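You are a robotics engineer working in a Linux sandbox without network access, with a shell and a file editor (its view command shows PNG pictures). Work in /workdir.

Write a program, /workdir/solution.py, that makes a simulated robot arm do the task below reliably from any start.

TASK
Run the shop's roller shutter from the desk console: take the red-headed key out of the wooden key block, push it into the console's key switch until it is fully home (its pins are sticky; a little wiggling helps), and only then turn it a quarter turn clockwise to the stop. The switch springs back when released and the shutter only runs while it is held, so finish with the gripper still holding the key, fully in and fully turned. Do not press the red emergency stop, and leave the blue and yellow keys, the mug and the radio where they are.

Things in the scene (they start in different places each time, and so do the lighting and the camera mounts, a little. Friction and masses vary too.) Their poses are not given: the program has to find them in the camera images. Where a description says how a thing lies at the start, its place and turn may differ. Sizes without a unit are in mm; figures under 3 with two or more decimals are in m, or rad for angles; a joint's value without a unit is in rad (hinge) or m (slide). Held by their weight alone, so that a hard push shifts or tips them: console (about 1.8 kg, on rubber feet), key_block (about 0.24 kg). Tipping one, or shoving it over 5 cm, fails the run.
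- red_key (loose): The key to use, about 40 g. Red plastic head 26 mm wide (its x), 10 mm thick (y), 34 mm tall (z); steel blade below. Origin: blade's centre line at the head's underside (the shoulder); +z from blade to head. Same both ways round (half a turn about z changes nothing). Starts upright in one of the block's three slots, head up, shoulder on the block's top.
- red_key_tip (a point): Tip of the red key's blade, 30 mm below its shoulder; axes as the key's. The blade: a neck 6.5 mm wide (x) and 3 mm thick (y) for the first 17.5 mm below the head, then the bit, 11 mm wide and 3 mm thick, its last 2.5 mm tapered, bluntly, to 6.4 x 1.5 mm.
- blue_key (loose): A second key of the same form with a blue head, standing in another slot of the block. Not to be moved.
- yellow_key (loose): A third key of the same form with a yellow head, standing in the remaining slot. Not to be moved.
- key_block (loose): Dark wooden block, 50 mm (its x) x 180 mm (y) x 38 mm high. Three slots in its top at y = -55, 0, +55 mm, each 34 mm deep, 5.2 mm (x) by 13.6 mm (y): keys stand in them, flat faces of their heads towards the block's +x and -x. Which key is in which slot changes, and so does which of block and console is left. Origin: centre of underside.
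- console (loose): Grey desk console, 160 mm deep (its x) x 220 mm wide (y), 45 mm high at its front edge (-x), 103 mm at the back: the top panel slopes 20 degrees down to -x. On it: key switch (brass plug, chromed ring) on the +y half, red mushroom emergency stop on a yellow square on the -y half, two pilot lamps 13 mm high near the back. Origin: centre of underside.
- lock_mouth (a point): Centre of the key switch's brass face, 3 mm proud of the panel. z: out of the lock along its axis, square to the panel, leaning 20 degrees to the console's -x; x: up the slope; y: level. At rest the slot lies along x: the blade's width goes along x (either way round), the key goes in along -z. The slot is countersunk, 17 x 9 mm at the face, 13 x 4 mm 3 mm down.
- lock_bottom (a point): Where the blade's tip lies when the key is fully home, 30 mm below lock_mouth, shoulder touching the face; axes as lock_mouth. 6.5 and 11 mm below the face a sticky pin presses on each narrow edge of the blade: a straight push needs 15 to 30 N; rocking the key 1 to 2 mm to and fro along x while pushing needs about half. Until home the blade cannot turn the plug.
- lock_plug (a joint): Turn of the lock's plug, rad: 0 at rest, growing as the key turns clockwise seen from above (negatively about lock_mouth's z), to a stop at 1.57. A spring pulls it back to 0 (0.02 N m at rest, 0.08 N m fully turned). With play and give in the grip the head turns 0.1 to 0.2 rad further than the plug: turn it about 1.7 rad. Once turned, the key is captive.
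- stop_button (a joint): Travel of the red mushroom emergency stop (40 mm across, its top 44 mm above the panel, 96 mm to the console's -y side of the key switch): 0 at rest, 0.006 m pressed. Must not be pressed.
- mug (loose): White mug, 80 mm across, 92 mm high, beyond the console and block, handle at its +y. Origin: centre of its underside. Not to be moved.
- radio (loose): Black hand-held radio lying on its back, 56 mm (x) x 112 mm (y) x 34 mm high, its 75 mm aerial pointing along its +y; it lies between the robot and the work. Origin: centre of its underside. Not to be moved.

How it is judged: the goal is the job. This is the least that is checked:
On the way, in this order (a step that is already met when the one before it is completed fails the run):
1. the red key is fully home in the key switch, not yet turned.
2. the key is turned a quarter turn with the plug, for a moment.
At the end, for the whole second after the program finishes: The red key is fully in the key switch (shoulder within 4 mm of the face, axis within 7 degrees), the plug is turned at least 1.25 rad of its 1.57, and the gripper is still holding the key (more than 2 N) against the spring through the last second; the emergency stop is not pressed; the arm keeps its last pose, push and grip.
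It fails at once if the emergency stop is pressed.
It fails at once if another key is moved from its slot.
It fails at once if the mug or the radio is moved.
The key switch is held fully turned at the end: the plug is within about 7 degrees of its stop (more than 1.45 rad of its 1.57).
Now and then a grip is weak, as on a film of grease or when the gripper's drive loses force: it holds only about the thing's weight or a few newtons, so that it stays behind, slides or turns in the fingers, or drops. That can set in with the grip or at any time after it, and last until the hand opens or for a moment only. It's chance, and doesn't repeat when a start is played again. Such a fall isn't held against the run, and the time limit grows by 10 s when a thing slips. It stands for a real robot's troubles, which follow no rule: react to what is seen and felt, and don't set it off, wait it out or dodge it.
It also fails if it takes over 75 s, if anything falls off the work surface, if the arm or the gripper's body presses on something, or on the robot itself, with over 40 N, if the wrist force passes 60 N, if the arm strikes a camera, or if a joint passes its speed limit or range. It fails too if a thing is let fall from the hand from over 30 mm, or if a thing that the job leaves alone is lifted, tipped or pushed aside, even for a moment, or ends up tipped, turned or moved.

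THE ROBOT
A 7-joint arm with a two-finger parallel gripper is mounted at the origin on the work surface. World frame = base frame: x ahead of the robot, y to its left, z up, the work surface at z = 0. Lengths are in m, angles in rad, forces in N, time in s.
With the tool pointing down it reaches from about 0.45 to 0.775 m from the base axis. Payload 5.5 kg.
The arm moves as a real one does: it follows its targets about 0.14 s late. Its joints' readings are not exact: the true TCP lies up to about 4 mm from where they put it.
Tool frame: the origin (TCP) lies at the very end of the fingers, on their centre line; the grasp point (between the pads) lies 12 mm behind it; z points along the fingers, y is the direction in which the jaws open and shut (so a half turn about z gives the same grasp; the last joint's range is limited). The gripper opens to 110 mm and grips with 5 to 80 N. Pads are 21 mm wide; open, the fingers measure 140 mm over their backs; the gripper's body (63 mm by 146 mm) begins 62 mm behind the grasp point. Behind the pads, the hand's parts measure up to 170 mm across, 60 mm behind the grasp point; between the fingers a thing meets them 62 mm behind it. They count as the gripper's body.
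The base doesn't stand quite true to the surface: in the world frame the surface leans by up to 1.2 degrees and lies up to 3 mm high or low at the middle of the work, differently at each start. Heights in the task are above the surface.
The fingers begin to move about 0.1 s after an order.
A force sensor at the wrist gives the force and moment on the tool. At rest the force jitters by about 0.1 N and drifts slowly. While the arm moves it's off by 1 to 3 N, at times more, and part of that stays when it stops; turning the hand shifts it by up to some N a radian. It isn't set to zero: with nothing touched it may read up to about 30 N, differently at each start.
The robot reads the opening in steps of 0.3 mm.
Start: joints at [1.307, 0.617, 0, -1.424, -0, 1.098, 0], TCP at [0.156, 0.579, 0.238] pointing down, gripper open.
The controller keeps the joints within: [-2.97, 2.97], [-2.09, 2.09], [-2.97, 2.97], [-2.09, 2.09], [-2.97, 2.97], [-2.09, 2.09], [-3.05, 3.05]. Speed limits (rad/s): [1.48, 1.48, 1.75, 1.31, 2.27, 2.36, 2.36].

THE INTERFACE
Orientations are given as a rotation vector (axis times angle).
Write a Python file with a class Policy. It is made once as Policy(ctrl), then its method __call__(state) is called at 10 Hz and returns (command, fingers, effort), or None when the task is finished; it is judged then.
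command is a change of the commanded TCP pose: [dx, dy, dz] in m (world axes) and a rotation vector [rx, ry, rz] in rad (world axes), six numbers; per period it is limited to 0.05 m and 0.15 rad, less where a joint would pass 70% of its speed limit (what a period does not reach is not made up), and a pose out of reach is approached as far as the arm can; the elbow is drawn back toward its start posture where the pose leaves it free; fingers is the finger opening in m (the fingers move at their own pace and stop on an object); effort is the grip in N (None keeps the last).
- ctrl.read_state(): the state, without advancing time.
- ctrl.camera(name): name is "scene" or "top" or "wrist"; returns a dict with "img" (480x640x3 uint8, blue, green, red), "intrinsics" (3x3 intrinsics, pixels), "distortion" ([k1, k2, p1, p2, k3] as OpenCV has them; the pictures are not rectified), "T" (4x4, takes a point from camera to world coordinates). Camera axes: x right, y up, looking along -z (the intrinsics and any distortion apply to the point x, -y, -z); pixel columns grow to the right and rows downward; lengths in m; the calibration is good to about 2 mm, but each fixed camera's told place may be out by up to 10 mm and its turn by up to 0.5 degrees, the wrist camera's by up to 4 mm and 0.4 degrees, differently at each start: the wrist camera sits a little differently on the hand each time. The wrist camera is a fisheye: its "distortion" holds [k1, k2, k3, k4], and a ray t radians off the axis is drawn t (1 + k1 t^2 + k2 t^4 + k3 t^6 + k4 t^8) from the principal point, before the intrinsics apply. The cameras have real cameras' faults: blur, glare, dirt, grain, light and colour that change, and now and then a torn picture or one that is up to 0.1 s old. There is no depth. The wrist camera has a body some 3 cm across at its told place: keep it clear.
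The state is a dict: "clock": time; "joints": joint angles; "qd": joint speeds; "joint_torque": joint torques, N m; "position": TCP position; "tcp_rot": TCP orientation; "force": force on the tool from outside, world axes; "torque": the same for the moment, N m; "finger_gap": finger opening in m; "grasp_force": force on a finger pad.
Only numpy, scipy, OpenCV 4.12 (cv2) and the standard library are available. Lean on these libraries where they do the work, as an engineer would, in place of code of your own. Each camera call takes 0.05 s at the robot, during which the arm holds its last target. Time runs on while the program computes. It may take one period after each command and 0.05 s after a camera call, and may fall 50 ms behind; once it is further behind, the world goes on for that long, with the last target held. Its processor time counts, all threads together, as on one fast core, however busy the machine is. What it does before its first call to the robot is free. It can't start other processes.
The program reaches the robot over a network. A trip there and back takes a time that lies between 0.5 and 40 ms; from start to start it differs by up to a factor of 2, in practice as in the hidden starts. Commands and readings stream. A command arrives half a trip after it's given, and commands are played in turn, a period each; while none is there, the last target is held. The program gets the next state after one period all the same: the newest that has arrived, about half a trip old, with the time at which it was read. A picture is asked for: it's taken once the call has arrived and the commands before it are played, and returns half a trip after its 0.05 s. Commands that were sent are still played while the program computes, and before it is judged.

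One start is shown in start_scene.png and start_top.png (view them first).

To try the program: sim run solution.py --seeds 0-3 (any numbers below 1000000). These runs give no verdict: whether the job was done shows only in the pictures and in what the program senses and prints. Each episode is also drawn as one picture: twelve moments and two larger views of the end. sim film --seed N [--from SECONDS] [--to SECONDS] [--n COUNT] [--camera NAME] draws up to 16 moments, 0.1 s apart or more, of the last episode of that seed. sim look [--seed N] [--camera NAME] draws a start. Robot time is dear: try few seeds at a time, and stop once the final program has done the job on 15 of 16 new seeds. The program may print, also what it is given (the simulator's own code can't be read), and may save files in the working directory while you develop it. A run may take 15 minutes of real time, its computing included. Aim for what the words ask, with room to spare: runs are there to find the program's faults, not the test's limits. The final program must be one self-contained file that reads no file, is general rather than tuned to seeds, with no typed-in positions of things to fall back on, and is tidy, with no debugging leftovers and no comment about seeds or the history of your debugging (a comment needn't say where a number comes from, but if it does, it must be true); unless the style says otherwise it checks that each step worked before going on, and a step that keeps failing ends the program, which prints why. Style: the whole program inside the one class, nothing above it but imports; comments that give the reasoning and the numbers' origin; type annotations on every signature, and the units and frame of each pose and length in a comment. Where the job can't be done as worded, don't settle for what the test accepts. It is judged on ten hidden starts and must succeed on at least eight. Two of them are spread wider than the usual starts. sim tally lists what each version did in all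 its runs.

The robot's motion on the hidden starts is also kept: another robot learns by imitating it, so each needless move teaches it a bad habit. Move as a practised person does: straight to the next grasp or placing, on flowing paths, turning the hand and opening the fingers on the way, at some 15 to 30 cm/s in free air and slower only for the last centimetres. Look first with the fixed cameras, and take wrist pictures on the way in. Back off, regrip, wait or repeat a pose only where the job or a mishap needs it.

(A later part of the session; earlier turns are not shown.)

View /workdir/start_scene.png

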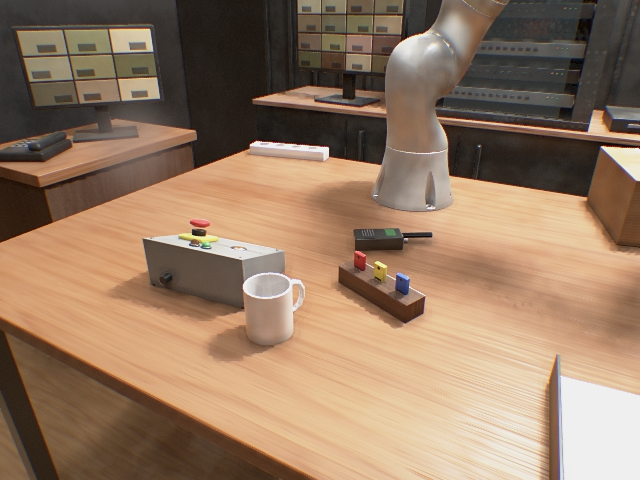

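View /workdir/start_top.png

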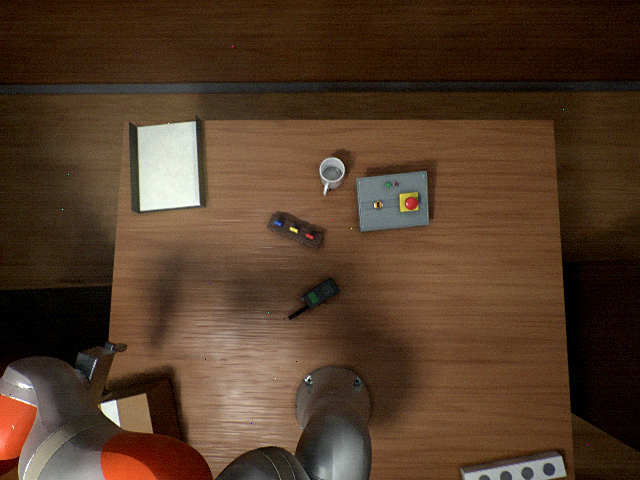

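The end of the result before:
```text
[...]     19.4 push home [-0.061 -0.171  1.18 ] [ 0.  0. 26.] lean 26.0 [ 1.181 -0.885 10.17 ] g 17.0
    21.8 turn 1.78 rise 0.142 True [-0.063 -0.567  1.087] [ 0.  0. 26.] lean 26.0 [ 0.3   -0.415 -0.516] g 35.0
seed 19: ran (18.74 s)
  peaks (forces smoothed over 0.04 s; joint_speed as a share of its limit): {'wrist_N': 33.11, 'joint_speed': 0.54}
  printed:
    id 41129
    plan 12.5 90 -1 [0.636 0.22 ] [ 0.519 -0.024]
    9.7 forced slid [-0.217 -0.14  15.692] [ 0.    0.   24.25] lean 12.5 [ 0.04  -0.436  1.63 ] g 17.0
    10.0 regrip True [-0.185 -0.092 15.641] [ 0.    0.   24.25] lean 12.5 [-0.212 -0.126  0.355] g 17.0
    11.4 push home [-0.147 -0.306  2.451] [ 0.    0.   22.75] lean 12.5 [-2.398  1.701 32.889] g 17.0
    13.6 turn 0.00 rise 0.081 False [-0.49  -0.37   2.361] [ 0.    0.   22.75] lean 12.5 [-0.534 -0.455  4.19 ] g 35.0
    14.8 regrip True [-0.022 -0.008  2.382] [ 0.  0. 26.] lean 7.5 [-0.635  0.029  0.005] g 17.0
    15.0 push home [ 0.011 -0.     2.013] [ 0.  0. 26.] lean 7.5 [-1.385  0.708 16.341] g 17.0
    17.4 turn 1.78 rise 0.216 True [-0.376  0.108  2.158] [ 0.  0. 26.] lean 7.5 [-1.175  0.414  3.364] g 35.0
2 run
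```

```bash
cd /workdir && python3 show.py 39943 19.3 22 | cut -c1-170; python3 show.py 37915 9.7 11.5 | cut -c1-170; cp a.png b.png; python3 show.py 41129 10.7 11.8| cut -c1-170
```

View /workdir/b.png

View /workdir/a.png

```text
19.32 _work_lock/_push cmd [-0.1 -0.0 -0.5] at [-0.1  0.1  0.4] -0.00 F [ 0.1  0.5  0.8] M [22.9 -0.7 -0.1] g 9.9 17.0 q4 -1.92
19.42 work_lock/_turn/_twist cmd [-0.1 -0.0 -0.5] at [-0.0  0.1  0.1] 0.00 F [-0.4  0.3  5.1] M [12.6  3.3 -0.0] g 9.9 17.0 q4 -1.92
19.52 work_lock/_turn/_twist cmd [-0.1 -0.0 -0.4] at [-0.0  0.2 -0.1] 0.00 F [-1.1 -0.6 12.9] M [-7.0 18.3  0.5] g 9.9 35.0 q4 -1.92
19.62 work_lock/_turn/_twist cmd [-0.1 -0.1 -0.3] at [-0.0  0.3 -0.2] 0.02 F [-0.4 -0.4 16.4] M [ 0.0  8.6  2.4] g 9.9 35.0 q4 -1.92
19.72 work_lock/_turn/_twist cmd [-0.1 -0.0 -0.3] at [ 0.1  0.3 -0.2] 0.06 F [-1.0  0.7 15.1] M [27.1 -3.1  3.3] g 9.9 35.0 q4 -1.92
19.82 work_lock/_turn/_twist cmd [-0.1 -0.0 -0.2] at [ 0.1  0.5 -0.1] 0.13 F [-0.4  0.9 13.4] M [46.1 -8.5  2.4] g 9.9 35.0 q4 -1.92
19.92 work_lock/_turn/_twist cmd [-0.1  0.0 -0.2] at [ 0.1  0.4 -0.1] 0.23 F [  0.4   2.5  12.8] M [ 54.7 -12.3   2.3] g 9.9 35.0 q4 -1.92
20.02 work_lock/_turn/_twist cmd [-0.1  0.0 -0.1] at [ 0.1  0.4 -0.1] 0.33 F [ 0.5  2.3  9.5] M [ 58.7 -14.4   2.3] g 9.9 35.0 q4 -1.92
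20.12 work_lock/_turn/_twist cmd [-0.1  0.1 -0.1] at [ 0.1  0.5 -0.0] 0.44 F [-0.8  3.5  8.9] M [ 61.9 -12.9   4.4] g 9.9 35.0 q4 -1.92
20.22 work_lock/_turn/_twist cmd [-0.1  0.1 -0.1] at [ 0.1  0.4  0.0] 0.55 F [ 0.2  1.8  9.6] M [63.2 -9.7  6.7] g 9.9 35.0 q4 -1.92
20.32 work_lock/_turn/_twist cmd [-0.1  0.1 -0.1] at [ 0.1  0.5  0.0] 0.66 F [ 0.3  1.0  6.8] M [59.7 -7.2  9.7] g 9.9 35.0 q4 -1.92
20.42 work_lock/_turn/_twist cmd [-0.1  0.2 -0.0] at [ 0.1  0.5  0.1] 0.77 F [ 0.3  1.5  8.8] M [58.1 -4.5 14.2] g 9.9 35.0 q4 -1.92
20.52 work_lock/_turn/_twist cmd [-0.1  0.2 -0.0] at [ 0.1  0.5  0.1] 0.88 F [ 0.1  1.8  8.0] M [60.2 -1.5 19.5] g 9.9 35.0 q4 -1.92
20.62 work_lock/_turn/_twist cmd [-0.1  0.2  0.0] at [ 0.0  0.5  0.1] 0.99 F [-0.2  2.1  6.6] M [ 62.9   2.3  23.4] g 9.9 35.0 q4 -1.92
20.72 work_lock/_turn/_twist cmd [-0.1  0.3  0.0] at [ 0.1  0.5  0.1] 1.10 F [-1.5  2.6  6.5] M [ 66.0   4.0  30.0] g 9.9 35.0 q4 -1.92
20.82 work_lock/_turn/_twist cmd [-0.1  0.3  0.0] at [ 0.0  0.5  0.1] 1.21 F [-0.5  2.1  6.6] M [ 65.2   5.2  37.4] g 9.9 35.0 q4 -1.92
20.92 work_lock/_turn/_twist cmd [-0.1  0.3  0.1] at [-0.0  0.5  0.1] 1.32 F [-0.1  2.6  6.5] M [ 64.3   5.8  43.6] g 9.9 35.0 q4 -1.92
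21.02 work_lock/_turn/_twist cmd [-0.2  0.4  0.1] at [ 0.0  0.5  0.1] 1.43 F [-0.4  2.1  5.5] M [ 61.8   7.8  50.7] g 9.9 35.0 q4 -1.92
21.12 work_lock/_turn/_twist cmd [-0.2  0.4  0.1] at [-0.0  0.6  0.2] 1.54 F [-1.2  2.4  5.7] M [ 64.4  10.0  57.1] g 9.9 35.0 q4 -1.92
21.22 work_lock/_turn/_twist cmd [-0.2  0.4  0.1] at [-0.1  0.6  0.1] 1.64 F [-1.5  1.3  4.9] M [ 60.0  12.5  63.1] g 9.9 35.0 q4 -1.92
21.32 work_lock/_turn/_twist cmd [-0.2  0.4  0.1] at [-0.1  0.6  0.2] 1.70 F [-0.9  0.5  5.0] M [ 51.6  11.2  68.6] g 9.9 35.0 q4 -1.92
21.42 _work_lock/_turn/_hold cmd [-0.2  0.4  0.1] at [ 0.0  0.6  0.1] 1.75 F [-0.6  0.9  3.6] M [41.9 -0.1 76.3] g 9.9 35.0 q4 -1.92
21.52 _work_lock/_turn/_hold cmd [-0.2  0.4  0.1] at [-0.1  0.6  0.1] 1.77 F [-0.1  1.1  3.3] M [45.2 -0.9 82.1] g 9.9 35.0 q4 -1.92
21.62 _work_lock/_turn/_hold cmd [-0.2  0.4  0.1] at [-0.1  0.5  0.1] 1.78 F [-0.4  1.1  3.1] M [44.2 -3.9 84.6] g 9.9 35.0 q4 -1.92
21.72 _work_lock/_turn/_hold cmd [-0.2  0.4  0.1] at [-0.1  0.6  0.2] 1.78 F [-0.3  1.0  2.8] M [42.7 -4.0 83.9] g 9.9 35.0 q4 -1.92
21.82  cmd [-0.2  0.4  0.1] at [-0.1  0.6  0.2] 1.78 F [-0.4  1.0  2.6] M [40.9 -5.3 84.4] g 9.9 35.0 q4 -1.92
t 0.00 q 0.89 [ 1.6 -0.9  2.4] [ 0.0  0.0 -0.1]
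t 3.99 q 0.89 [ 1.5 -0.9  2.5] [-0.0 -0.0 -0.1]
t 3.99 q 0.65 [ 627.5 -151.9    7.3] [-20.8  -0.1  -0.3]
t 4.38 q 0.71 [ 628.1 -151.8    8.1] [-20.9  -0.1  -0.6]
t 6.66 q 0.64 [ 627.6 -151.9    7.8] [-20.8  -0.0  -0.4]
t 7.03 q 0.71 [ 628.1 -152.0    8.0] [-20.9  -0.2  -0.5]
t 11.22 q 0.73 [ 494.7  230.6   78.7] [-12.7 -20.2  -0.4]
t 11.60 q 0.78 [ 494.9  230.6   79.1] [-12.7 -20.0  -0.4]
t 15.68 q 0.83 [ 494.9  230.4   78.9] [-12.8 -20.3  -0.3]
t 16.07 q 0.78 [ 494.9  230.5   79.2] [-12.8 -20.1  -0.4]
9.71 _work_lock/_push/_hold cmd [  0.1   0.1  15.6] at [  0.1   0.0  16.5] 0.00 F [ 0.7 -0.8  3.3] M [-29.2   7.8   7.5] g 9.9 17.0 q4 -1.91
9.81 _work_lock/_push/_hold cmd [  0.1   0.1  15.6] at [  0.1   0.0  15.8] 0.00 F [ 0.7 -0.6  2.9] M [-30.1   8.8   8.0] g 9.9 17.0 q4 -1.91
9.91 ork_lock/_regrip/_hold cmd [  0.1   0.1  15.6] at [ 0.1 -0.0 15.7] -0.00 F [ 0.5 -0.4  2.9] M [-29.0   9.1   7.9] g 9.9 17.0 q4 -1.91
10.01 k/_regrip/_close/_hold cmd [  0.1   0.1  15.6] at [  0.1   0.0  15.6] -0.00 F [ 0.7 -0.4  3.0] M [-30.3  10.6   8.1] g 9.9 17.0 q4 -1.91
10.11 k/_regrip/_close/_hold cmd [  0.1   0.1  15.6] at [  0.1   0.1  15.6] -0.00 F [ 0.6  0.9  1.3] M [-0.4  0.7 -0.1] g 14.5 0.0 q4 -1.91
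10.21 k_lock/_regrip/_follow cmd [-8.2  0.1 13.9] at [-9.0  0.0 13.8] -0.00 F [ 0.7 -0.2  1.4] M [-23.7  -4.1   5.9] g 9.9 17.0 q4 -1.91
10.38 k_lock/_regrip/_follow cmd [-6.9  0.1 14.1] at [-9.0 -0.0 13.8] 0.00 F [-0.1  0.1  1.3] M [-15.7 -12.0   5.0] g 9.9 17.0 q4 -1.91
10.48 k_lock/_regrip/_follow cmd [-5.6  0.1 14.4] at [-8.7  0.0 13.9] 0.00 F [ 0.4 -0.3  2.0] M [-22.5 -12.0   6.6] g 9.9 17.0 q4 -1.89
10.58 k_lock/_regrip/_follow cmd [-4.2  0.0 14.8] at [-7.7  0.1 13.9] 0.00 F [ 0.1 -2.1  3.2] M [-44.6  16.0  14.2] g 9.9 17.0 q4 -1.85
10.68 k_lock/_regrip/_follow cmd [-2.8  0.0 15.2] at [-6.5  0.1 14.0] 0.00 F [-1.3 -1.1  2.1] M [-49.3  22.3  19.6] g 9.9 17.0 q4 -1.80
10.78 k_lock/_regrip/_follow cmd [-1.3  0.0 15.7] at [-5.2  0.1 14.3] 0.00 F [-0.5 -1.5  1.1] M [-44.1  16.4  21.5] g 9.9 17.0 q4 -1.74
10.88 k_lock/_regrip/_follow cmd [-0.4  0.0 16.0] at [-3.8  0.1 14.7] 0.00 F [-1.2 -0.7  0.9] M [-35.4  11.1  19.5] g 9.9 17.0 q4 -1.69
10.98 k_lock/_regrip/_follow cmd [-0.1  0.0 16.1] at [-2.5  0.0 15.1] 0.00 F [-0.8  0.3  0.6] M [-26.6   6.8  16.9] g 9.9 17.0 q4 -1.63
11.08 k_lock/_regrip/_follow cmd [  0.0   0.0  16.2] at [-1.2  0.0 15.5] -0.00 F [-1.2  0.4  0.6] M [-22.2  -3.6  15.3] g 9.9 17.0 q4 -1.58
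11.18 _work_lock/_push cmd [-0.0  0.0 14.6] at [-0.6  0.1 15.8] -0.00 F [-1.1  0.6  0.7] M [ -8.9 -14.9   6.5] g 9.9 17.0 q4 -1.55
11.28 _work_lock/_push cmd [-0.1  0.0 13.1] at [-0.3 -0.0 16.0] 0.00 F [-1.6  0.2  1.1] M [-12.2 -10.3   7.7] g 9.9 17.0 q4 -1.54
11.38 _work_lock/_push cmd [-0.1  0.0 11.6] at [-0.2 -0.0 15.4] -0.00 F [-1.9  0.4  2.2] M [-10.8  11.8   7.5] g 9.9 17.0 q4 -1.53
11.48 _work_lock/_push cmd [-0.1  0.0 10.3] at [-0.3 -0.0 14.0] 0.00 F [-1.4  0.5  4.4] M [-8.7 27.1  6.4] g 9.9 17.0 q4 -1.53
t 0.00 q 0.69 [-1.5  3.4 -0.8] [ 0.3  0.2  0.1]
t 3.08 q 0.70 [-1.6  3.5 -0.6] [ 0.3  0.2  0.1]
t 3.08 q 0.81 [ 641.6  121.0    5.9] [-11.6  -0.4   0.3]
t 3.47 q 0.77 [ 641.8  121.5    7.9] [-11.5  -0.4   0.1]
t 7.45 q 0.81 [ 453.9 -201.3   73.0] [  0.4 -20.3   0.1]
t 7.83 q 0.81 [ 453.9 -201.4   73.5] [  0.4 -20.2   0.2]
10.72 _work_lock/_push cmd [-0.1 -0.2  5.0] at [-0.2 -0.2  8.3] 0.00 F [ 0.9 -1.0  0.7] M [-30.5 -22.8   4.6] g 26.0 17.0 q4 -2.04
10.82 _work_lock/_push cmd [-0.1 -0.2  3.4] at [-0.2 -0.2  7.3] 0.00 F [-0.3 -0.6  0.9] M [-25.8  -1.5   0.8] g 26.0 17.0 q4 -2.04
10.93 _work_lock/_push cmd [-0.1 -0.2  1.9] at [-0.2 -0.3  5.9] 0.00 F [-0.0 -0.8  0.5] M [-20.3   1.0  -0.2] g 26.0 17.0 q4 -2.04
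11.03 _work_lock/_push cmd [-0.1 -0.2  1.5] at [-0.2 -0.2  4.4] -0.00 F [-0.2 -0.8  1.0] M [-18.5   0.7   0.2] g 26.0 17.0 q4 -2.04
11.12 _work_lock/_push cmd [-0.1 -0.2  1.5] at [-0.2 -0.3  4.3] -0.00 F [-0.2 -0.5  0.7] M [-15.4   0.8   0.4] g 26.0 17.0 q4 -2.04
11.31 _work_lock/_push cmd [-0.1 -0.2  1.2] at [-0.2 -0.3  3.1] 0.00 F [-0.3 -0.1  3.4] M [-18.3   4.4  -1.2] g 26.0 17.0 q4 -2.04
11.41 work_lock/_turn/_twist cmd [-0.2 -0.2  1.4] at [-0.1 -0.3  2.5] 0.00 F [-2.4  1.7 32.9] M [-102.7   53.8  -10.8] g 26.0 17.0 q4 -2.03
11.51 work_lock/_turn/_twist cmd [-0.2 -0.2  1.6] at [-0.1 -0.4  1.9] 0.00 F [-3.6  1.2 33.3] M [-112.4   68.4  -12.0] g 26.0 17.0 q4 -2.03
11.61 work_lock/_turn/_twist cmd [-0.3 -0.1  1.8] at [-0.2 -0.4  1.7] 0.02 F [-3.5  1.1 34.3] M [-116.7   71.8  -10.5] g 26.0 17.0 q4 -2.03
11.71 work_lock/_turn/_twist cmd [-0.3 -0.1  1.9] at [-0.2 -0.4  1.8] 0.06 F [-3.8  1.3 29.8] M [-100.5   67.7   -9.9] g 26.0 17.0 q4 -2.03
t 0.00 q 0.85 [-0.9 -0.8 -0.3] [-0.0  0.0  0.1]
t 2.92 q 0.85 [-1.0 -0.8 -0.2] [-0.1 -0.0  0.1]
t 2.92 q 0.70 [ 632.0  209.7    4.9] [ 8.3 -0.4  0.4]
t 3.31 q 0.66 [ 631.5  209.6    5.1] [ 8.4 -0.2  0.3]
t 7.19 q 0.76 [510.1 -34.6  76.4] [-15.1 -20.1   0.1]
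t 7.58 q 0.73 [510.1 -34.4  76.8] [-15.2 -20.1   0.2]
```

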